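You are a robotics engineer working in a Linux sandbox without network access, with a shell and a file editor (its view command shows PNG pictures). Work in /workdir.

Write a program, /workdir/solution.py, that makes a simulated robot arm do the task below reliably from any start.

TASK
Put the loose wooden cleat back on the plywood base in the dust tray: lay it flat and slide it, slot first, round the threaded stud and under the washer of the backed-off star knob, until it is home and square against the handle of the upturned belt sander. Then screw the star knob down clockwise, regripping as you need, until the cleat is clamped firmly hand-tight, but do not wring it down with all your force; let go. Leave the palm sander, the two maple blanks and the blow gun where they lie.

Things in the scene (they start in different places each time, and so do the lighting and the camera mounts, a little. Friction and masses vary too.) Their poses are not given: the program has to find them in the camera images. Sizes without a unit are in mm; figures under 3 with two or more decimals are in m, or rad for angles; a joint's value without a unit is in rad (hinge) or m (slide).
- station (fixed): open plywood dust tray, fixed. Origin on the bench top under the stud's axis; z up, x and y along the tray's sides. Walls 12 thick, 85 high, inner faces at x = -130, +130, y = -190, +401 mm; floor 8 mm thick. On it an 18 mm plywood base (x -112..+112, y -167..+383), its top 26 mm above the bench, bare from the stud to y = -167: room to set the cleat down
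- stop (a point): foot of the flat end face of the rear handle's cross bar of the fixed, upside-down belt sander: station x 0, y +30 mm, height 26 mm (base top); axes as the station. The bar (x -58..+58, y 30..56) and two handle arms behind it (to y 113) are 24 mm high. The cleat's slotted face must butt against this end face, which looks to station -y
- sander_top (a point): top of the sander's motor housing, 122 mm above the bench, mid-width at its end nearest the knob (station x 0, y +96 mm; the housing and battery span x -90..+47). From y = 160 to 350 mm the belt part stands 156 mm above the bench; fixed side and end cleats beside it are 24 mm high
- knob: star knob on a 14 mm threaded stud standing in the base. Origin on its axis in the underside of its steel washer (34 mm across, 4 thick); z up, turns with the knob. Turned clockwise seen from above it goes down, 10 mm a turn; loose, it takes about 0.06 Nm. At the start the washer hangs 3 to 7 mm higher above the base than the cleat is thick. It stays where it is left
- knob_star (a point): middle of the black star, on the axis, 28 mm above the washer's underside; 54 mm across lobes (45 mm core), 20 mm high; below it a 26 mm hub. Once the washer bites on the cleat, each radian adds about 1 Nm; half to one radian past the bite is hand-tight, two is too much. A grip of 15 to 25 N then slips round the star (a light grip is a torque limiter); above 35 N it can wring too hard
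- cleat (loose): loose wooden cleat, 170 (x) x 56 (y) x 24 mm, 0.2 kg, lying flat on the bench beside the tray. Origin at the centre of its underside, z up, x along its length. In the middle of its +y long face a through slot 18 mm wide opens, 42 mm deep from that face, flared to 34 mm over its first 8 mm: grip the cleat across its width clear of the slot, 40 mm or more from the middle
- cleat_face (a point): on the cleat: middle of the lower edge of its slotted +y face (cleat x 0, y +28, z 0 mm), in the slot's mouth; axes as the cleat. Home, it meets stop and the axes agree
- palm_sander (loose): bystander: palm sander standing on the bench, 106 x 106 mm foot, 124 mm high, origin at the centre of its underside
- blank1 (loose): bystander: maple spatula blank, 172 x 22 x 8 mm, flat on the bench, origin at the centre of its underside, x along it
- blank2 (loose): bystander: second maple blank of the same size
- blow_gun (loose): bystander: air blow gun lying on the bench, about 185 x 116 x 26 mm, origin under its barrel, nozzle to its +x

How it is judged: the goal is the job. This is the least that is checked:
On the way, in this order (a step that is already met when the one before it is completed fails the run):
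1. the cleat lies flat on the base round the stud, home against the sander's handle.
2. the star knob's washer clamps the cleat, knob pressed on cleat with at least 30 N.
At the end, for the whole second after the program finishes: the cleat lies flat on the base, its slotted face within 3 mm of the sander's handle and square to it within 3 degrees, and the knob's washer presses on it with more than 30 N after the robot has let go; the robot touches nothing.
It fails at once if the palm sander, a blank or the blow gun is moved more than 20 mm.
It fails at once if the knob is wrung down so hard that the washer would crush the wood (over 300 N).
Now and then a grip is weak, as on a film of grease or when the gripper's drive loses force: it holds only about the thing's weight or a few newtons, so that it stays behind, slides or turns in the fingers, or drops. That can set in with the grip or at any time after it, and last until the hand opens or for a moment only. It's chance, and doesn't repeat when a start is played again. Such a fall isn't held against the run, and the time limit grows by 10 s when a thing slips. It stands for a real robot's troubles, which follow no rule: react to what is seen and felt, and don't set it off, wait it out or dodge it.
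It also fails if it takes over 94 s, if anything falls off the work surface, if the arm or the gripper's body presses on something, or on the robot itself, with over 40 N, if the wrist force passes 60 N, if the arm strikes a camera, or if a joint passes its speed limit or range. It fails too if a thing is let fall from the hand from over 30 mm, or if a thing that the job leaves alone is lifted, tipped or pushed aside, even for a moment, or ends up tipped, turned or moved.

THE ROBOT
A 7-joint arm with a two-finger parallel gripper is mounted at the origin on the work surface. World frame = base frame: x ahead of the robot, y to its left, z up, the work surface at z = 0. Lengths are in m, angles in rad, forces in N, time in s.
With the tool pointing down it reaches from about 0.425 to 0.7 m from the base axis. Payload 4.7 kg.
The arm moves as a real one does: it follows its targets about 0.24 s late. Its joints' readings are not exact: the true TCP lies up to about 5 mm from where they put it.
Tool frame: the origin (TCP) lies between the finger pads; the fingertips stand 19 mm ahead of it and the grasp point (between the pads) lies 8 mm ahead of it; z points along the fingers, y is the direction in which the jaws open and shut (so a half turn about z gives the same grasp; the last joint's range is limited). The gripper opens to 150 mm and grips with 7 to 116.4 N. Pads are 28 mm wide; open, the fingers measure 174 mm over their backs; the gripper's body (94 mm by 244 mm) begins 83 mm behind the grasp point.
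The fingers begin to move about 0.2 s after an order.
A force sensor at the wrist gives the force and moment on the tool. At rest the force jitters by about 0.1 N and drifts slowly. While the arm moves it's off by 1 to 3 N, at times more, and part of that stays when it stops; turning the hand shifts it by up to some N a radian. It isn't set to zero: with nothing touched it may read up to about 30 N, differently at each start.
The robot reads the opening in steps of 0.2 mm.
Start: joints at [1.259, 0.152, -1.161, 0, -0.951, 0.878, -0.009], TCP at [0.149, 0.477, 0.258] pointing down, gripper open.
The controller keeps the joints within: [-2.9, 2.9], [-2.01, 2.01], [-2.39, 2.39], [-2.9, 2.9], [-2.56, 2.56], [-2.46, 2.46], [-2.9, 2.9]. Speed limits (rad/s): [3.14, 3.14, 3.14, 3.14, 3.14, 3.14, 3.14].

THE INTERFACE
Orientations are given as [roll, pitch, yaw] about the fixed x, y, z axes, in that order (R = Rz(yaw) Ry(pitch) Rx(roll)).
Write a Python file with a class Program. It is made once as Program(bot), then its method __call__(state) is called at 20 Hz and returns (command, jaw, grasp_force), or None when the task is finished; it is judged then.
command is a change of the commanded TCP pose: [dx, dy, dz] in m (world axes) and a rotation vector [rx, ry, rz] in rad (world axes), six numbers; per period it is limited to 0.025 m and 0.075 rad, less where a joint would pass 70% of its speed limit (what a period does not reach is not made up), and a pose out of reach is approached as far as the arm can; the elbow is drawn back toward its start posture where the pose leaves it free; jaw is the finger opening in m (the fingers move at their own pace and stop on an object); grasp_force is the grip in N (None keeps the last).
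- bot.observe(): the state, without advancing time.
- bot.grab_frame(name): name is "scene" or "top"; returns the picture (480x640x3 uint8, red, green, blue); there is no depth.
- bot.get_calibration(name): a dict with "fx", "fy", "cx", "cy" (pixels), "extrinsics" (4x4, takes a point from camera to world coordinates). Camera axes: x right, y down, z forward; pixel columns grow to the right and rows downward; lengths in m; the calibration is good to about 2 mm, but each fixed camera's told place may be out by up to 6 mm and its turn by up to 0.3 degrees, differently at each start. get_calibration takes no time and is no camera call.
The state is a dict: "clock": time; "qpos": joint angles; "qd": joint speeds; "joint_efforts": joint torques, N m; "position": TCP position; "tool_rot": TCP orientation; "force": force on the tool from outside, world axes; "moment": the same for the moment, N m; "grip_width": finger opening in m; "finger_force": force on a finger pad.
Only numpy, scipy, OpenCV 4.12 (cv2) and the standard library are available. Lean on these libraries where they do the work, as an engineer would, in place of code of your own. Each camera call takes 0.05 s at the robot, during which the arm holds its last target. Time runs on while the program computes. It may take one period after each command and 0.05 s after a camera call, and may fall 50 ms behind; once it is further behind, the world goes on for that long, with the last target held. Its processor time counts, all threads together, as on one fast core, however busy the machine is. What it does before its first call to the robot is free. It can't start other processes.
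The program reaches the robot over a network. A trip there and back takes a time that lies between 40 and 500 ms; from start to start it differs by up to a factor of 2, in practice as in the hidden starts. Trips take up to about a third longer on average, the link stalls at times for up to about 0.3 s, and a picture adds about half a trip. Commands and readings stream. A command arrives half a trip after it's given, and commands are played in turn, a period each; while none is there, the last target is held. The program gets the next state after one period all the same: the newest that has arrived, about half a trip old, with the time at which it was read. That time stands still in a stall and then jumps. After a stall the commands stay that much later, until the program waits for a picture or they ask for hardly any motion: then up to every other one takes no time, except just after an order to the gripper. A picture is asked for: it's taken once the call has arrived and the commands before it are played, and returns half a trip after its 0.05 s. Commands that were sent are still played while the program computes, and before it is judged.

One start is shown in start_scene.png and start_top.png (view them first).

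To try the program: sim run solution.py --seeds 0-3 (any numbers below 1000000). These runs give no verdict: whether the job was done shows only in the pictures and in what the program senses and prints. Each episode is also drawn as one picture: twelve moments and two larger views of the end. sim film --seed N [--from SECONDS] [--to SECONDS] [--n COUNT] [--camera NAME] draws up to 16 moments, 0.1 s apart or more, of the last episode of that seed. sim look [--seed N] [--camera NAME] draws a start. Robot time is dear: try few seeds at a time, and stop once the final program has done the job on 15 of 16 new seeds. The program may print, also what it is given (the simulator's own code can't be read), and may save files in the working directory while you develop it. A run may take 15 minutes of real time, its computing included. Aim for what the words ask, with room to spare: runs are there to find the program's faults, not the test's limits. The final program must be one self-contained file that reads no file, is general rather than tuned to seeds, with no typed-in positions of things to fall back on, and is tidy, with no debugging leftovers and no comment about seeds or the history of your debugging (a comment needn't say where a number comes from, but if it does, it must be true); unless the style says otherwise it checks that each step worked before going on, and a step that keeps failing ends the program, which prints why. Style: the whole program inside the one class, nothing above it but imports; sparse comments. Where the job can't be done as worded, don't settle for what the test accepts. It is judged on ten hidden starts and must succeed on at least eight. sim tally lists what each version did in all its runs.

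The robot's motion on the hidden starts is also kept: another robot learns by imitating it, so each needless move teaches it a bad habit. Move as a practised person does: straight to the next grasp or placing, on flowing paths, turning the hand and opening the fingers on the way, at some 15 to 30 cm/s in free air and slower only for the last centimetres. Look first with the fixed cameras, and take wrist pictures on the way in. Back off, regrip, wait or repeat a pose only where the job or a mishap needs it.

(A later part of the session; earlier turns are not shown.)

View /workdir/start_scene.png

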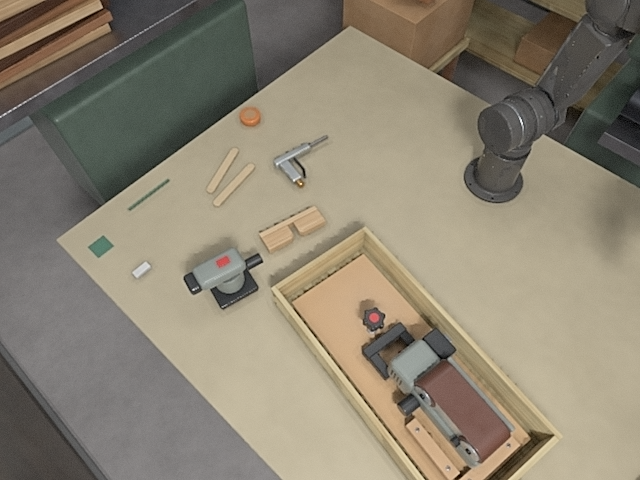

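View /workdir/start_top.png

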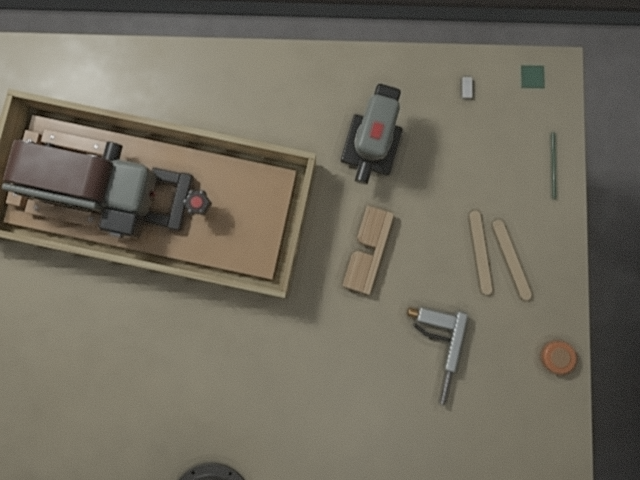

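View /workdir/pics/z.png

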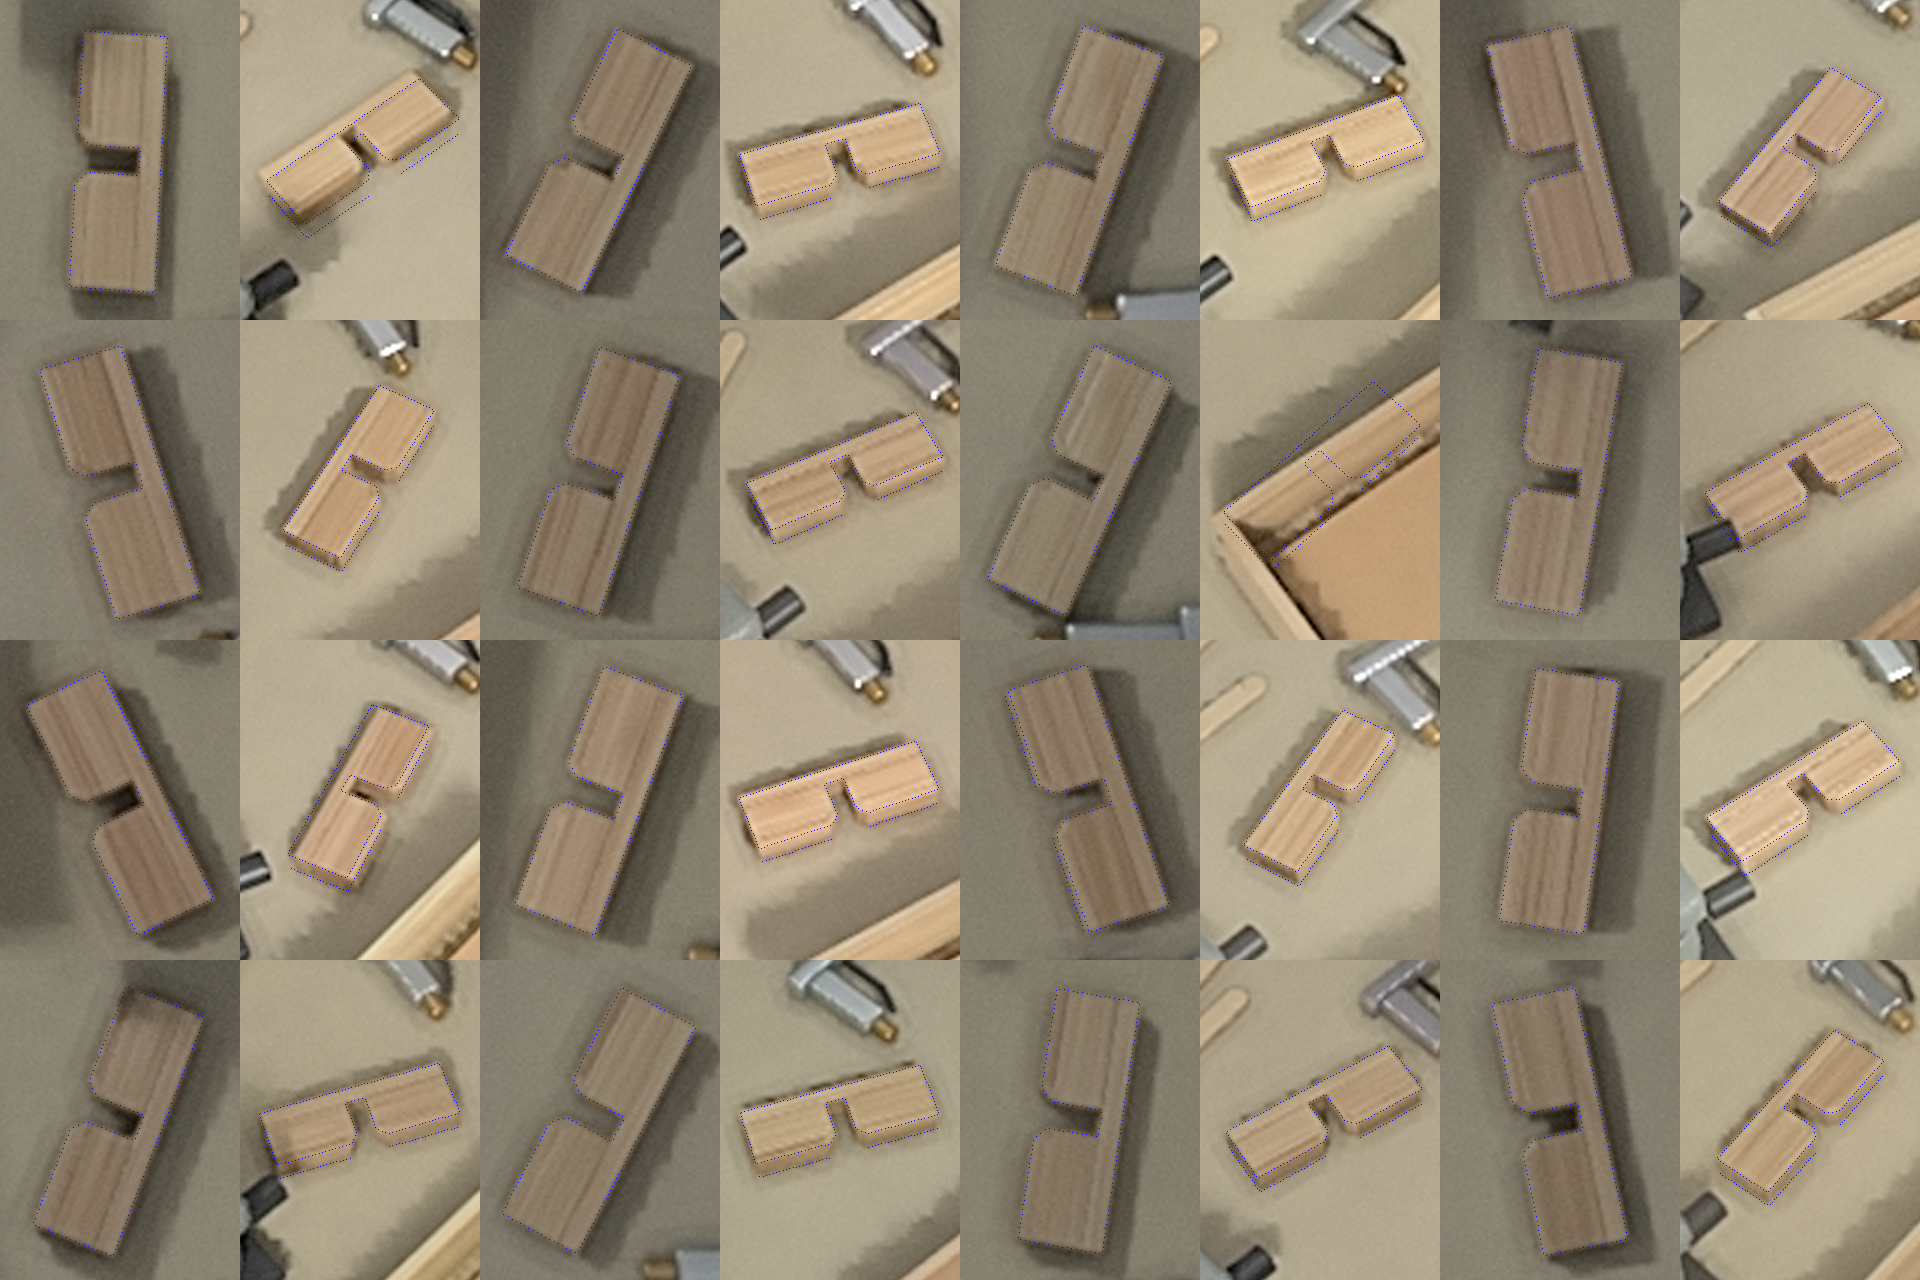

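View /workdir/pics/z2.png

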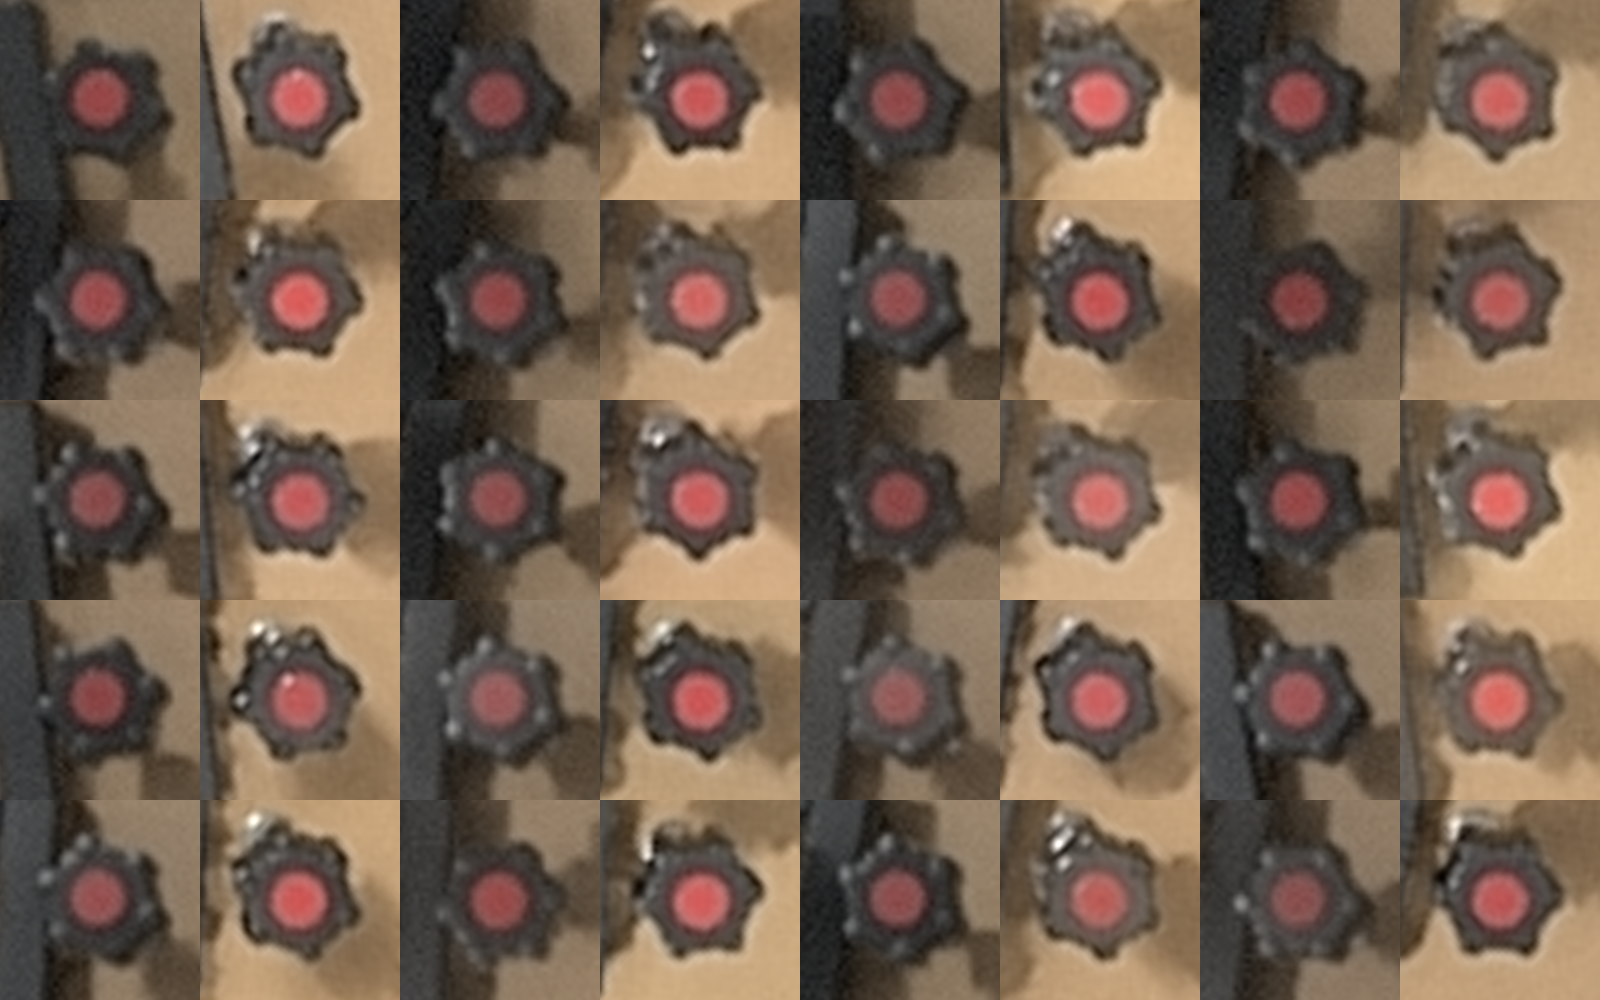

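```bash
cd /workdir; cat > exp_body.py <<'E'

class Program(Vis):
    def __init__(self, bot):
        self.bot = bot; self.log=[]; self.pics={}; self.tag=''
        self.state = bot.observe()
        self.goal = np.array([*self.state["position"], self.state["tool_rot"][2]])
        self.level = Rotation.from_euler('xyz',[np.pi,0,self.goal[3]])*Rotation.from_euler('xyz',self.state['tool_rot']).inv()
        self.sent=self.goal.copy()
        self.jaw, self.grip = 0.15, 60
        self.steps = self.job()
    def __call__(self, state):
        self.state = state
        try: next(self.steps)
        except StopIteration:
            pickle.dump((self.log,self.pics),open('data/exp.pkl','wb')); return None
        d = self.goal - self.sent; self.sent = self.goal.copy()
        self.log.append(dict(state, goal=self.goal.copy(), jaw=self.jaw, grip=self.grip,tag=self.tag))
        return [*d[:3],0,0,d[3]], self.jaw, self.grip
    def look(self,n,k=None):
        im,c=self.bot.grab_frame(n),self.bot.get_calibration(n)
        self.pics[(k or self.tag,n)]=(im,c,self.state)
        return self.view(im,c)
    def wait(self,t):
        for _ in range(round(t*20)): yield
    def glide(self,*pts,speed=0.28):
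        W=np.array([1,1,1,0.2])
        c=np.array([self.goal,*pts])*W; k=min(2,len(c)-1)
        p=BSpline(np.r_[[0]*k,np.linspace(0,1,len(c)-k+1),[1]*k],c,k)(np.linspace(0,1,200))
        s=np.r_[0,np.cumsum(np.linalg.norm(np.diff(p,axis=0),axis=1))]
        at=v=0
        while at<s[-1]:
            v=min(v+0.04,speed,np.sqrt(2*0.5*(s[-1]-at))+0.003); at+=v*.05
            self.goal=np.array([np.interp(at,s,q) for q in p.T])/W
            yield
    def job(self):
        t,s=self.look('top','start'),self.look('scene','start')
        st=[self.find_station(v,self.find_knob(v))[0] for v in (t,s)]
        station=np.mean(st,0)
        c=self.find_cleat(t,st[0])[0][0]+station-st[0]; c[2]=(c[2]+np.pi)%(2*np.pi)-np.pi
        print(station,c,st); self.pics['poses']=(station,c,st)
        G=-0.075
        at=lambda pose,x,y,z:np.array([*self.place(pose,[x,y,z+0.019]),pose[2]-np.pi])
        self.jaw=0.085; self.tag='out'
        yield from self.glide([0.48,0.36,0.25,-2.3],[0.55,-0.05,0.23,-2.9],at(c,G,0,0.17),at(c,G,0,0.05))
        yield from self.wait(1.2); self.tag='above'; self.look('top'); self.look('scene')
        err=at(c,G,0,0.05)-[*self.state['position'],self.goal[3]]; print('err',err,self.state['tool_rot'],self.goal)
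        yield from self.glide(at(c,G,0,0.008)+err,speed=.1)
        yield from self.wait(.8); self.tag='close'; self.jaw=0.04
        yield from self.wait(1.2); self.look('top'); self.look('scene'); self.tag='carry'
        yield from self.glide(at(c,G,0,0.14)+err,at(station,G,-0.07,0.16)+err,at(station,G,-0.07,0.044)+err)
        yield from self.wait(1.2); self.tag='over'; self.look('top'); self.look('scene')
        f=self.state['force'][2]
        for i in range(80):
            if self.state['force'][2]-f>8: break
            self.goal=self.goal-[0,0,0.0004,0]; yield
        yield from self.wait(1); self.tag='down'; self.look('top'); self.look('scene')
        self.grip=10
        yield from self.wait(1); self.tag='open'; self.jaw=.07
        yield from self.wait(.8)
        yield from self.glide(self.goal+[0,0,.15,0]); yield from self.wait(.5);self.tag='up'; self.look('top'); self.look('scene')
        yield from self.glide(self.goal+[0,0,0,2.5]); yield from self.wait(1);self.tag='wound'; self.look('top'); self.look('scene')
        yield from self.glide(self.goal+[0,0,0,-5.0],speed=.24); yield from self.wait(1)
E
(echo "import pickle"; echo "from scipy.interpolate import BSpline"; cat vis.py exp_body.py) > exp.py; sim run exp.py --seeds 0; ls pics
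cat > show.py <<'E'
import pickle,sys,numpy as np
np.set_printoptions(precision=1,suppress=True,linewidth=220,sign=' ')
L,P=pickle.load(open(sys.argv[1],'rb'))[:2]
a,b,k=[float(x) for x in sys.argv[2:5]]
f=lambda v,p=1,w=6:' '.join('%*.*f'%(w,p,x) for x in v)
for l in [l for l in L if a<=l['clock']<=b][::int(k)]:
    r=l['tool_rot'];g=l['goal']
    print('%5.2f %-6s'%(l['clock'],l['tag']),f(g[:3]*1e3),'%5.2f'%g[3],'|',f((l['position']-g[:3])*1e3,1,5),'|',f(np.degrees([r[0]%(2*np.pi)-np.pi,r[1],(r[2]-g[3]+np.pi)%(2*np.pi)-np.pi]),1,4),'| F',f(l['force']-L[0]['force'],1,5),'| M',f(l['moment']-L[0]['moment'],2,5),'| %.0f %.1f %.0f q7 %.2f'%(l['jaw']*1e3,l['grip_width']*1e3,l['finger_force'],l['qpos'][6]))
E
python3 show.py data/exp.pkl 0 100 4
```

```text
seed 0: ran (29.53 s, 0.37 s of it while the program computed)
  peaks (forces smoothed over 0.04 s; joint_speed as a share of its limit): {'wrist_N': 20.31, 'joint_speed': 0.45}
  printed:
    [ 0.58035028  0.04914246 -0.19701104] [ 0.52401123 -0.28914212  0.22393473] [array([ 0.58690374,  0.05031205, -0.19740258]), array([ 0.57379681,  0.04797286, -0.1966195 ])]
    err [-0.00171695 -0.00046204 -0.00394134  0.        ] [ 3.14152096e+00  3.34953723e-04 -2.91884494e+00] [ 0.45088389 -0.3057972   0.069      -2.91765792]
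seed 0 drawn, picture: /workdir/pics/film_21_0.png
1 run
film_21_0.png
look_1.png
look_2.png
m_scene0.png
m_scene1.png
m_top0.png
m_top1.png
z.png
z2.png
 0.00 out     149.1  475.9  253.6 -1.88 |  -1.8   0.6   0.0 | -0.3 -0.5  0.1 | F   0.0   0.0   0.0 | M  0.00  0.00  0.00 | 85 149.9 0 q7 -0.01
 0.69 out     174.7  466.6  253.3 -1.91 | -27.4  10.0   0.4 | -0.3 -0.5  2.0 | F  -0.2  -0.1   0.0 | M  0.00  0.01 -0.00 | 85 149.9 0 q7 -0.01
 0.90 out     223.3  447.1  252.6 -1.97 | -69.3  27.9   1.8 | -0.2 -0.4  5.7 | F  -0.8  -0.4  -0.4 | M  0.02  0.02  0.01 | 85 127.9 0 q7 -0.02
 1.09 out     272.5  424.4  251.8 -2.04 | -90.8  42.0   4.6 | -0.1 -0.0  7.6 | F  -0.9   0.5   0.4 | M  0.02  0.07  0.00 | 85 89.3 0 q7 -0.04
 1.30 out     320.0  398.7  250.9 -2.12 | -92.3  48.7   6.6 | -0.1  0.2  8.1 | F  -1.4  -0.0  -0.6 | M  0.03  0.00  0.02 | 85 85.1 0 q7 -0.08
 1.50 out     365.3  369.5  249.7 -2.19 | -89.7  55.7   8.1 | -0.0  0.3  8.5 | F   1.1   1.2  -0.0 | M  0.01 -0.01  0.02 | 85 84.9 0 q7 -0.11
 1.70 out     407.5  336.2  248.3 -2.27 | -84.6  63.2   8.5 | -0.0  0.3  8.8 | F   0.9   0.1  -0.1 | M  0.01 -0.04  0.00 | 85 84.9 0 q7 -0.14
 1.90 out     445.2  298.3  246.7 -2.35 | -77.2  71.8   9.0 | -0.0  0.3  9.1 | F   1.9  -0.5   0.1 | M  0.03 -0.07  0.00 | 85 84.9 0 q7 -0.17
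 2.09 out     476.9  255.3  244.8 -2.44 | -68.7  82.7   9.6 | -0.0  0.3  9.5 | F   1.7  -0.1   0.0 | M  0.03 -0.11 -0.01 | 85 84.9 0 q7 -0.19
 2.30 out     500.6  207.5  242.5 -2.52 | -53.3  90.7  10.0 | -0.0  0.3  9.4 | F   2.0   0.8   1.1 | M  0.05 -0.13 -0.00 | 85 84.9 0 q7 -0.21
 2.50 out     514.8  155.9  240.0 -2.60 | -36.1  99.1  10.5 |  0.0  0.4  9.3 | F   1.6  -0.9  -0.5 | M  0.04 -0.16 -0.02 | 85 84.9 0 q7 -0.23
 2.70 out     522.7  102.6  237.2 -2.67 | -20.4 104.4  12.6 |  0.0  0.4  8.9 | F   2.4  -0.0  -0.6 | M  0.03 -0.18 -0.02 | 85 84.9 0 q7 -0.24
 2.90 out     527.8   48.6  233.7 -2.74 |  -8.2 107.5  13.5 |  0.0  0.5  8.3 | F   3.3  -2.3   0.4 | M  0.03 -0.20 -0.03 | 85 84.9 0 q7 -0.26
 3.09 out     529.5   -5.8  229.6 -2.80 |   0.0 111.0  15.2 |  0.1  0.6  7.7 | F   3.2   0.4   0.7 | M  0.02 -0.20 -0.03 | 85 84.9 0 q7 -0.29
 3.30 out     526.8  -60.6  224.5 -2.85 |   8.1 109.1  16.6 |  0.1  0.6  6.5 | F   3.3  -2.8  -0.2 | M  0.01 -0.22 -0.04 | 85 84.9 0 q7 -0.32
 3.50 out     518.7 -115.2  218.4 -2.89 |  17.4 108.7  18.5 |  0.1  0.6  5.1 | F   4.1  -1.7  -1.1 | M -0.01 -0.24 -0.05 | 85 84.9 0 q7 -0.36
 3.70 out     503.9 -168.5  211.0 -2.91 |  28.3 106.9  21.0 |  0.1  0.5  3.4 | F   3.2  -3.3   0.7 | M -0.00 -0.27 -0.05 | 85 84.9 0 q7 -0.42
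 3.90 out     484.3 -219.5  199.0 -2.91 |  38.3 103.3  27.3 |  0.1  0.4  1.6 | F   3.5  -3.2  -1.3 | M -0.01 -0.26 -0.05 | 85 84.9 0 q7 -0.49
 4.10 out     466.6 -265.2  172.6 -2.91 |  41.3  95.5  45.6 |  0.2  0.4  0.8 | F   3.8  -3.5   0.2 | M -0.02 -0.27 -0.06 | 85 84.9 0 q7 -0.57
 4.30 out     454.7 -295.8  128.2 -2.92 |  35.3  75.1  78.1 |  0.4  0.6  0.5 | F   3.2  -3.3   2.1 | M -0.02 -0.23 -0.06 | 85 84.9 0 q7 -0.67
 4.49 out     451.2 -304.9   87.8 -2.92 |  22.0  39.2  92.5 |  0.5  0.6 -0.0 | F   3.4  -1.8   0.2 | M -0.03 -0.26 -0.06 | 85 84.9 0 q7 -0.74
 4.69 out     450.9 -305.8   69.0 -2.92 |   8.1   6.7  70.2 |  0.7  0.4 -0.6 | F   1.6  -5.9   0.3 | M -0.15 -0.20 -0.05 | 85 84.9 0 q7 -0.80
 4.90 out     450.9 -305.8   69.0 -2.92 |   3.7  -0.4  29.4 |  0.3  0.3 -0.4 | F   3.5  -3.7  -0.6 | M -0.03 -0.25 -0.04 | 85 84.9 0 q7 -0.82
 5.10 out     450.9 -305.8   69.0 -2.92 |   2.3  -0.0  10.3 |  0.1  0.1 -0.1 | F   2.4  -2.7  -1.2 | M -0.02 -0.27 -0.05 | 85 84.9 0 q7 -0.82
 5.29 out     450.9 -305.8   69.0 -2.92 |   2.1   0.2   5.8 |  0.0  0.1 -0.1 | F   3.3  -2.9  -0.2 | M -0.02 -0.30 -0.06 | 85 84.9 0 q7 -0.82
 5.50 out     450.9 -305.8   69.0 -2.92 |   1.9   0.4   4.4 |  0.0  0.0 -0.1 | F   2.9  -2.9  -0.0 | M -0.03 -0.28 -0.04 | 85 84.9 0 q7 -0.82
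 5.69 out     450.9 -305.8   69.0 -2.92 |   1.7   0.4   4.1 |  0.0  0.0 -0.1 | F   3.1  -2.7   0.1 | M -0.02 -0.28 -0.05 | 85 84.9 0 q7 -0.82
 5.90 out     450.9 -305.8   69.0 -2.92 |   1.7   0.5   3.9 | -0.0  0.0 -0.1 | F   3.2  -2.7   0.1 | M -0.02 -0.28 -0.06 | 85 84.9 0 q7 -0.82
 6.45 above   450.3 -306.0   53.0 -2.92 |   2.3   0.6  19.9 | -0.0  0.0 -0.1 | F   3.1  -2.7   0.0 | M -0.00 -0.29 -0.07 | 85 84.9 0 q7 -0.82
 6.66 above   449.5 -306.2   33.0 -2.92 |   3.1   0.7  34.5 |  0.1  0.0 -0.0 | F   4.2  -2.6   0.6 | M -0.01 -0.29 -0.05 | 85 84.9 0 q7 -0.83
 6.87 above   449.2 -306.3   23.1 -2.92 |   2.8   1.2  27.5 |  0.0 -0.0  0.0 | F   3.3  -2.7   1.2 | M -0.01 -0.28 -0.06 | 85 84.9 0 q7 -0.83
 7.07 above   449.2 -306.3   23.1 -2.92 |   2.0   1.7  10.9 | -0.1 -0.1  0.1 | F   2.7  -2.7  -0.3 | M -0.01 -0.26 -0.07 | 85 84.9 0 q7 -0.83
 7.26 above   449.2 -306.3   23.1 -2.92 |   2.4   1.5   5.7 |  0.0 -0.0  0.1 | F   3.1  -2.4  -0.3 | M -0.02 -0.30 -0.05 | 85 84.9 0 q7 -0.83
 7.47 above   449.2 -306.3   23.1 -2.92 |   2.1   0.9   4.4 |  0.0 -0.0  0.0 | F   3.1  -2.7  -0.1 | M -0.01 -0.29 -0.06 | 85 84.9 0 q7 -0.83
 7.66 close   449.2 -306.3   23.1 -2.92 |   1.8   0.5   4.1 |  0.0 -0.0 -0.0 | F   3.2  -2.6  -0.1 | M -0.02 -0.29 -0.05 | 40 84.9 0 q7 -0.83
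 7.86 close   449.2 -306.3   23.1 -2.92 |   1.7   0.5   4.0 |  0.0 -0.0 -0.0 | F   3.3  -2.6   0.0 | M -0.02 -0.29 -0.06 | 40 84.9 0 q7 -0.83
 8.07 close   449.2 -306.3   23.1 -2.92 |   1.7   0.4   3.9 |  0.0 -0.0 -0.0 | F   3.2  -2.6   0.0 | M -0.01 -0.30 -0.06 | 40 64.6 0 q7 -0.83
 8.26 close   449.2 -306.3   23.1 -2.92 |   1.8   0.4   3.9 |  0.0 -0.0 -0.1 | F   3.5  -2.5   0.0 | M -0.01 -0.31 -0.06 | 40 55.6 60 q7 -0.83
 8.47 close   449.2 -306.3   23.1 -2.92 |   1.8   0.4   3.9 |  0.0 -0.0 -0.1 | F   3.3  -2.5   0.0 | M -0.04 -0.30 -0.06 | 40 55.6 60 q7 -0.83
 8.67 close   449.2 -306.3   23.1 -2.92 |   1.8   0.3   3.9 |  0.0 -0.0 -0.0 | F   3.0  -2.6  -0.2 | M -0.00 -0.24 -0.06 | 40 55.6 60 q7 -0.83
 8.87 carry   449.2 -306.2   25.1 -2.92 |   1.8   0.3   1.9 |  0.0 -0.0 -0.0 | F   2.9  -2.5  -0.2 | M -0.02 -0.22 -0.06 | 40 55.6 60 q7 -0.83
 9.34 carry   449.5 -304.1   52.9 -2.92 |   1.5  -1.9 -26.0 |  0.0 -0.0  0.1 | F   3.1  -2.6   1.5 | M -0.02 -0.25 -0.07 | 40 55.6 60 q7 -0.83
 9.55 carry   452.0 -286.2  103.2 -2.95 |  -6.8 -15.8 -71.9 | -0.7 -0.7  1.2 | F   3.2  -2.9  -5.7 | M -0.11 -0.10 -0.08 | 40 55.6 60 q7 -0.82
 9.74 carry   457.5 -247.2  140.6 -3.00 |  -6.8 -54.5 -77.3 | -0.0 -0.1  4.2 | F   4.5  -5.1  -4.3 | M -0.32 -0.33 -0.07 | 40 55.6 60 q7 -0.81
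 9.95 carry   464.5 -197.0  159.4 -3.07 |  -8.6 -83.5 -50.9 |  0.1  0.1  6.3 | F   2.4  -3.0  -2.2 | M -0.15 -0.15 -0.07 | 40 55.6 60 q7 -0.74
10.14 carry   471.9 -144.0  165.7 -3.14 | -10.2 -100.1 -24.2 |  0.1  0.2  7.6 | F   3.7  -2.5  -2.8 | M -0.09 -0.16 -0.07 | 40 55.6 60 q7 -0.62
10.35 carry   479.4  -90.7  162.3 -3.22 | -11.4 -102.3   1.8 | -0.0  0.0  7.9 | F   1.8  -4.5  -2.6 | M  0.00  0.01 -0.07 | 40 55.6 60 q7 -0.46
10.55 carry   486.3  -41.3  142.4 -3.29 |  -8.9 -100.2  31.0 |  0.1  0.3  7.7 | F   3.9  -4.1  -0.4 | M -0.03 -0.15 -0.08 | 40 55.6 60 q7 -0.29
10.75 carry   490.5  -11.4  100.8 -3.33 |  -7.3 -77.1  67.8 | -0.0  0.0  5.9 | F   3.7  -5.8   0.7 | M -0.05 -0.27 -0.09 | 40 55.6 60 q7 -0.11
10.94 carry   491.4   -5.5   67.9 -3.34 |  -2.4 -35.4  82.1 | -0.0  0.2  3.3 | F   4.6  -5.3  -0.5 | M -0.06 -0.31 -0.10 | 40 55.6 60 q7 0.05
11.15 carry   491.4   -5.3   59.1 -3.34 |   1.1  -4.2  53.4 | -0.2  0.1  1.6 | F   2.2  -2.4  -2.6 | M  0.13 -0.21 -0.09 | 40 55.6 60 q7 0.14
11.34 carry   491.4   -5.3   59.1 -3.34 |   1.8   1.9  21.6 | -0.1 -0.0  0.8 | F   2.8  -4.1  -3.6 | M -0.00 -0.20 -0.10 | 40 55.6 60 q7 0.17
11.54 carry   491.4   -5.3   59.1 -3.34 |   2.0   2.0   8.4 | -0.1 -0.0  0.2 | F   3.4  -4.8  -2.8 | M -0.04 -0.24 -0.11 | 40 55.6 60 q7 0.18
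11.73 carry   491.4   -5.3   59.1 -3.34 |   2.0   2.0   5.2 | -0.1 -0.0  0.1 | F   3.7  -4.6  -1.8 | M -0.06 -0.25 -0.09 | 40 55.6 60 q7 0.18
11.93 carry   491.4   -5.3   59.1 -3.34 |   1.9   1.4   4.3 | -0.0 -0.0  0.0 | F   3.7  -4.7  -1.9 | M -0.05 -0.24 -0.11 | 40 55.6 60 q7 0.18
12.15 carry   491.4   -5.3   59.1 -3.34 |   1.8   1.2   4.0 | -0.0  0.0  0.0 | F   3.6  -4.5  -1.9 | M -0.05 -0.25 -0.11 | 40 55.6 60 q7 0.18
12.35 over    491.4   -5.3   58.7 -3.34 |   1.9   1.1   4.3 | -0.0  0.0  0.0 | F   3.5  -4.4  -2.0 | M -0.07 -0.25 -0.10 | 40 55.6 60 q7 0.18
12.82 over    491.4   -5.3   57.1 -3.34 |   2.0   0.9   5.8 | -0.0  0.0 -0.0 | F   3.5  -4.5  -1.9 | M -0.07 -0.25 -0.10 | 40 55.6 60 q7 0.18
13.03 over    491.4   -5.3   55.5 -3.34 |   1.8   0.6   6.7 | -0.0 -0.0 -0.0 | F   3.9  -4.8  -1.8 | M -0.05 -0.29 -0.10 | 40 55.6 60 q7 0.18
13.22 over    491.4   -5.3   53.9 -3.34 |   1.6   0.7   6.7 |  0.0 -0.0 -0.0 | F   3.4  -4.6  -1.8 | M -0.06 -0.27 -0.11 | 40 55.6 60 q7 0.18
13.43 over    491.4   -5.3   52.3 -3.34 |   1.7   0.6   6.7 |  0.0 -0.0 -0.0 | F   3.0  -4.3  -1.6 | M -0.06 -0.25 -0.10 | 40 55.6 60 q7 0.18
13.62 over    491.4   -5.3   50.7 -3.34 |   1.8   0.6   6.8 |  0.0 -0.0 -0.0 | F   3.0  -4.4  -2.0 | M -0.06 -0.23 -0.10 | 40 55.6 60 q7 0.18
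13.82 over    491.4   -5.3   49.1 -3.34 |   1.8   0.6   6.8 | -0.0 -0.0 -0.0 | F   3.1  -4.5  -1.9 | M -0.06 -0.25 -0.10 | 40 55.6 60 q7 0.18
14.03 over    491.4   -5.3   47.5 -3.34 |   1.8   0.6   6.7 | -0.0  0.0 -0.0 | F   3.0  -4.2  -1.6 | M -0.06 -0.25 -0.11 | 40 55.6 60 q7 0.18
14.23 over    491.4   -5.3   45.9 -3.34 |   2.2   0.6   7.1 | -0.0  0.0 -0.0 | F   2.2  -4.2   1.1 | M  0.02 -0.25 -0.09 | 40 55.6 60 q7 0.18
14.43 over    491.4   -5.3   45.5 -3.34 |   2.2   0.6   7.4 | -0.0  0.1 -0.0 | F   0.2  -4.9  11.8 | M  0.14  0.18 -0.10 | 40 55.6 60 q7 0.18
14.62 over    491.4   -5.3   45.5 -3.34 |   2.3   0.6   7.3 | -0.0  0.1  0.0 | F  -1.0  -4.9  17.0 | M  0.24  0.44 -0.07 | 40 55.6 60 q7 0.18
14.82 over    491.4   -5.3   45.5 -3.34 |   2.4   0.6   7.3 | -0.0  0.1  0.0 | F  -1.5  -4.8  18.6 | M  0.28  0.56 -0.05 | 40 55.6 60 q7 0.18
15.03 over    491.4   -5.3   45.5 -3.34 |   2.3   0.6   7.3 | -0.0  0.1  0.0 | F  -1.8  -4.9  19.2 | M  0.29  0.60 -0.06 | 40 55.6 60 q7 0.18
15.22 over    491.4   -5.3   45.5 -3.34 |   2.4   0.6   7.3 | -0.0  0.1  0.0 | F  -2.0  -4.9  19.7 | M  0.29  0.65 -0.04 | 40 55.6 60 q7 0.18
15.72 down    491.4   -5.3   45.5 -3.34 |   3.1   0.6   6.6 | -0.0  0.2 -0.3 | F   0.8  -3.7  15.9 | M -0.03  0.33 -0.11 | 40 56.1 10 q7 0.18
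15.90 down    491.4   -5.3   45.5 -3.34 |   3.1   0.6   6.6 | -0.0  0.2 -0.3 | F   0.9  -4.5  13.4 | M -0.17  0.17 -0.10 | 40 56.1 10 q7 0.18
16.12 down    491.4   -5.3   45.5 -3.34 |   3.1   0.6   6.6 | -0.0  0.2 -0.3 | F   0.8  -4.2  13.4 | M -0.11  0.17 -0.10 | 40 56.1 10 q7 0.18
16.31 down    491.4   -5.3   45.5 -3.34 |   3.1   0.6   6.6 | -0.0  0.2 -0.3 | F   0.8  -4.4  13.4 | M -0.12  0.16 -0.11 | 40 56.1 10 q7 0.18
16.51 down    491.4   -5.3   45.5 -3.34 |   3.1   0.6   6.6 | -0.0  0.2 -0.3 | F   0.8  -4.2  13.4 | M -0.13  0.17 -0.10 | 40 56.1 10 q7 0.18
16.72 open    491.4   -5.3   45.5 -3.34 |   3.1   0.6   6.6 | -0.0  0.2 -0.3 | F   0.8  -4.2  13.5 | M -0.13  0.16 -0.10 | 70 56.1 10 q7 0.18
16.91 open    491.4   -5.3   45.5 -3.34 |   3.1   0.6   6.6 | -0.0  0.2 -0.3 | F   0.9  -4.3  13.4 | M -0.12  0.16 -0.10 | 70 56.1 10 q7 0.18
17.11 open    491.4   -5.3   45.5 -3.34 |   4.2   0.6   4.1 | -0.1  0.4 -0.3 | F   3.7  -4.3   0.6 | M -0.10 -0.40 -0.10 | 70 69.6 0 q7 0.18
17.32 open    491.4   -5.3   45.5 -3.34 |   3.4   0.6   3.9 | -0.0  0.3 -0.1 | F   2.9  -4.4   0.0 | M -0.08 -0.34 -0.11 | 70 70.1 0 q7 0.18
17.51 open    491.4   -5.3   57.5 -3.34 |   2.5   0.6  -8.1 | -0.0  0.1 -0.1 | F   3.2  -4.6  -0.2 | M -0.09 -0.38 -0.11 | 70 70.1 0 q7 0.18
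17.71 open    491.4   -5.3  101.5 -3.34 |   1.3   0.6 -52.0 |  0.0 -0.1 -0.1 | F   2.9  -4.6  -0.1 | M -0.09 -0.42 -0.11 | 70 70.1 0 q7 0.18
17.91 open    491.4   -5.3  154.1 -3.34 |  -4.4   0.7 -91.3 |  0.2 -1.0 -0.0 | F   2.8  -3.3  -2.0 | M -0.09 -0.35 -0.10 | 70 70.1 0 q7 0.18
18.12 open    491.4   -5.3  187.1 -3.34 |   2.8   0.6 -76.2 |  0.0 -0.0 -0.0 | F   3.4  -4.1  -0.6 | M -0.09 -0.42 -0.11 | 70 70.1 0 q7 0.18
18.32 open    491.4   -5.3  195.5 -3.34 |   4.1   0.6 -38.8 | -0.0  0.2 -0.0 | F   3.4  -3.7   1.0 | M -0.09 -0.38 -0.10 | 70 70.1 0 q7 0.18
18.52 open    491.4   -5.3  195.5 -3.34 |   3.4   0.6  -9.3 | -0.0  0.2 -0.0 | F   2.6  -4.5   0.8 | M -0.09 -0.38 -0.10 | 70 70.1 0 q7 0.18
18.71 open    491.4   -5.3  195.5 -3.34 |   2.1   0.6   0.3 | -0.0  0.0 -0.0 | F   3.4  -4.2   0.4 | M -0.09 -0.37 -0.11 | 70 70.1 0 q7 0.18
19.24 up      491.4   -5.3  195.5 -3.28 |   1.8   0.6   3.8 |  0.0 -0.0 -3.5 | F   3.3  -4.4  -0.0 | M -0.09 -0.41 -0.10 | 70 70.1 0 q7 0.18
19.45 up      491.4   -5.3  195.5 -3.06 |   1.8   0.6   3.9 |  0.0 -0.0 -14.9 | F   3.0  -4.0  -0.0 | M -0.08 -0.40 -0.10 | 70 70.1 0 q7 0.16
19.65 up      491.4   -5.3  195.5 -2.78 |   1.7   0.6   3.9 | -0.0 -0.0 -24.5 | F   3.4  -3.2   0.1 | M -0.06 -0.36 -0.10 | 70 70.1 0 q7 0.05
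19.85 up      491.4   -5.3  195.5 -2.50 |   1.6   0.6   4.0 | -0.0 -0.0 -27.7 | F   2.6  -3.7  -1.0 | M -0.01 -0.30 -0.06 | 70 70.1 0 q7 -0.18
20.04 up      491.4   -5.3  195.5 -2.22 |   1.5   0.6   4.0 | -0.0 -0.0 -29.0 | F   2.2  -2.5  -0.3 | M  0.02 -0.22 -0.04 | 70 70.1 0 q7 -0.44
20.24 up      491.4   -5.3  195.5 -1.94 |   1.4   0.6   4.0 | -0.0 -0.0 -28.9 | F   1.2  -1.4  -0.2 | M  0.01 -0.15 -0.02 | 70 70.1 0 q7 -0.72
20.45 up      491.4   -5.3  195.5 -1.66 |   1.3   0.6   4.1 | -0.1 -0.0 -28.0 | F   0.3   0.3  -0.1 | M  0.00 -0.06 -0.00 | 70 70.1 0 q7 -1.01
20.64 up      491.4   -5.3  195.5 -1.38 |   1.2   0.6   4.1 | -0.1 -0.0 -28.5 | F   0.2  -0.6  -0.5 | M -0.03  0.02  0.00 | 70 70.1 0 q7 -1.28
20.84 up      491.4   -5.3  195.5 -1.10 |   1.1   0.6   4.1 | -0.1 -0.0 -28.2 | F  -1.4   0.3   0.3 | M -0.09  0.07 -0.00 | 70 70.1 0 q7 -1.56
21.05 up      491.4   -5.3  195.5 -0.91 |   1.1   0.7   4.2 | -0.1  0.0 -22.6 | F  -3.1  -0.2   0.0 | M -0.17  0.13 -0.01 | 70 70.1 0 q7 -1.85
21.25 up      491.4   -5.3  195.5 -0.84 |   1.0   0.7   4.2 | -0.1  0.1 -12.8 | F  -2.2  -0.7   0.4 | M -0.24  0.15 -0.03 | 70 70.1 0 q7 -2.10
21.45 up      491.4   -5.3  195.5 -0.84 |   0.9   0.7   4.2 | -0.1  0.1 -3.8 | F  -4.0  -1.3   0.0 | M -0.28  0.15 -0.03 | 70 70.1 0 q7 -2.25
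21.64 up      491.4   -5.3  195.5 -0.84 |   0.9   0.7   4.3 | -0.1  0.1 -0.8 | F  -3.9  -0.9  -0.1 | M -0.30  0.15 -0.05 | 70 70.1 0 q7 -2.31
21.84 up      491.4   -5.3  195.5 -0.84 |   0.8   0.6   4.3 | -0.1  0.1 -0.1 | F  -3.8  -1.1   0.1 | M -0.31  0.14 -0.06 | 70 70.1 0 q7 -2.32
22.05 up      491.4   -5.3  195.5 -0.84 |   1.5   0.6   4.3 | -0.0  0.0 -0.0 | F  -4.1  -1.2   0.1 | M -0.31  0.15 -0.05 | 70 70.1 0 q7 -2.32
22.15 up      491.4   -5.3  195.5 -0.84 |   1.7   0.6   4.3 |  0.0 -0.0 -0.0 | F  -4.2  -1.2  -0.1 | M -0.31  0.16 -0.05 | 70 70.1 0 q7 -2.32
22.86 wound   491.4   -5.3  195.5 -0.94 |   1.5   0.7   4.2 |  0.0 -0.0  5.7 | F  -3.9  -1.1  -0.0 | M -0.30  0.16 -0.04 | 70 70.1 0 q7 -2.32
23.06 wound   491.4   -5.3  195.5 -1.17 |   1.8   0.6   4.6 |  0.0 -0.0 16.8 | F  -4.8  -1.6   0.5 | M -0.31  0.19 -0.03 | 70 70.1 0 q7 -2.29
23.25 wound   491.4   -5.3  195.5 -1.41 |   1.9   0.6   4.6 |  0.0 -0.0 22.8 | F  -3.7  -0.9   0.5 | M -0.25  0.15 -0.03 | 70 70.1 0 q7 -2.15
23.46 wound   491.4   -5.3  195.5 -1.65 |   1.9   0.6   4.6 |  0.1 -0.0 23.7 | F  -2.8  -0.6   0.2 | M -0.18  0.13 -0.02 | 70 70.1 0 q7 -1.93
23.66 wound   491.4   -5.3  195.5 -1.89 |   1.9   0.6   4.6 |  0.1 -0.0 23.9 | F  -2.9  -0.1  -0.7 | M -0.13  0.11 -0.01 | 70 70.1 0 q7 -1.69
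23.85 wound   491.4   -5.3  195.5 -2.13 |   1.8   0.6   4.6 |  0.1  0.0 24.3 | F  -0.3   0.8   0.7 | M -0.06  0.05  0.00 | 70 70.1 0 q7 -1.46
24.05 wound   491.4   -5.3  195.5 -2.37 |   1.8   0.6   4.6 |  0.1  0.0 24.4 | F  -0.7   1.0  -0.4 | M -0.03 -0.00 -0.01 | 70 70.1 0 q7 -1.22
24.06 wound   491.4   -5.3  195.5 -2.61 |   1.9   0.6   4.6 |  0.1  0.0 37.6 | F  -0.3   0.6  -0.9 | M -0.02  0.01  0.01 | 70 70.1 0 q7 -1.21
24.45 wound   491.4   -5.3  195.5 -2.85 |   2.2   0.6   4.6 |  0.1  0.1 31.9 | F   0.8  -1.0   0.3 | M  0.02 -0.10 -0.01 | 70 70.1 0 q7 -0.87
24.66 wound   491.4   -5.3  195.5 -3.09 |   2.2   0.6   4.6 |  0.1  0.1 36.6 | F   1.7  -0.3   0.5 | M  0.03 -0.14 -0.00 | 70 70.1 0 q7 -0.71
24.86 wound   491.4   -5.3  195.5 -3.33 |   2.2   0.6   4.6 |  0.0  0.1 37.8 | F   3.2  -1.5  -0.2 | M  0.01 -0.21 -0.02 | 70 70.1 0 q7 -0.49
25.05 wound   491.4   -5.3  195.5 -3.57 |   1.8   0.6   4.5 |  0.0  0.1 38.5 | F   3.2  -2.6  -0.5 | M  0.00 -0.27 -0.05 | 70 70.1 0 q7 -0.26
25.25 wound   491.4   -5.3  195.5 -3.81 |   1.8   0.6   4.5 |  0.0  0.1 38.3 | F   4.3  -5.2   0.6 | M -0.06 -0.33 -0.09 | 70 70.1 0 q7 -0.02
25.45 wound   491.4   -5.3  195.5 -4.05 |   1.8   0.6   4.5 | -0.0  0.1 38.3 | F   3.0  -4.6  -0.4 | M -0.09 -0.38 -0.11 | 70 70.1 0 q7 0.22
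25.65 wound   491.4   -5.3  195.5 -4.29 |   1.8   0.6   4.5 | -0.0  0.1 38.3 | F   2.9  -5.6  -0.2 | M -0.16 -0.44 -0.14 | 70 70.1 0 q7 0.46
25.78 wound   491.4   -5.3  195.5 -4.53 |   1.8   0.6   4.5 | -0.0  0.0 42.9 | F   2.6  -5.5  -0.2 | M -0.21 -0.45 -0.15 | 70 70.1 0 q7 0.62
26.06 wound   491.4   -5.3  195.5 -4.77 |   1.8   0.6   4.5 | -0.1  0.0 37.7 | F   1.1  -7.8   0.5 | M -0.31 -0.47 -0.20 | 70 70.1 0 q7 0.95
26.26 wound   491.4   -5.3  195.5 -5.01 |   1.8   0.6   4.5 | -0.1  0.0 37.7 | F   0.9  -8.1  -0.0 | M -0.38 -0.46 -0.20 | 70 70.1 0 q7 1.19
26.46 wound   491.4   -5.3  195.5 -5.25 |   1.8   0.6   4.5 | -0.1  0.0 37.7 | F   0.2  -8.3   0.1 | M -0.46 -0.41 -0.23 | 70 70.1 0 q7 1.43
26.66 wound   491.4   -5.3  195.5 -5.49 |   1.8   0.6   4.5 | -0.1 -0.0 37.7 | F  -1.0  -6.7   0.7 | M -0.51 -0.37 -0.23 | 70 70.1 0 q7 1.67
26.86 wound   491.4   -5.3  195.5 -5.71 |   1.8   0.6   4.5 | -0.1 -0.0 36.7 | F  -3.3  -8.0   0.1 | M -0.55 -0.31 -0.23 | 70 70.1 0 q7 1.91
26.92 wound   491.4   -5.3  195.5 -5.83 |   1.8   0.6   4.5 | -0.1 -0.0 39.6 | F  -2.2  -7.4  -0.3 | M -0.57 -0.30 -0.24 | 70 70.1 0 q7 1.98
27.26 wound   491.4   -5.3  195.5 -5.84 |   1.8   0.6   4.5 | -0.0 -0.0 16.8 | F  -3.2  -7.2  -0.4 | M -0.60 -0.18 -0.21 | 70 70.1 0 q7 2.39
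27.45 wound   491.4   -5.3  195.5 -5.84 |   1.8   0.6   4.5 | -0.0 -0.1  6.4 | F  -4.0  -6.7   0.7 | M -0.60 -0.11 -0.21 | 70 70.1 0 q7 2.57
27.64 wound   491.4   -5.3  195.5 -5.84 |   1.8   0.6   4.5 | -0.0 -0.1  1.2 | F  -4.7  -6.2   0.3 | M -0.60 -0.09 -0.20 | 70 70.1 0 q7 2.66
27.86 wound   491.4   -5.3  195.5 -5.84 |   1.8   0.6   4.5 | -0.0 -0.1  0.1 | F  -4.6  -6.5   0.0 | M -0.59 -0.08 -0.20 | 70 70.1 0 q7 2.68
28.05 wound   491.4   -5.3  195.5 -5.84 |   1.8   0.6   4.5 | -0.0 -0.1 -0.1 | F  -4.9  -6.3   0.6 | M -0.58 -0.05 -0.19 | 70 70.1 0 q7 2.68
```

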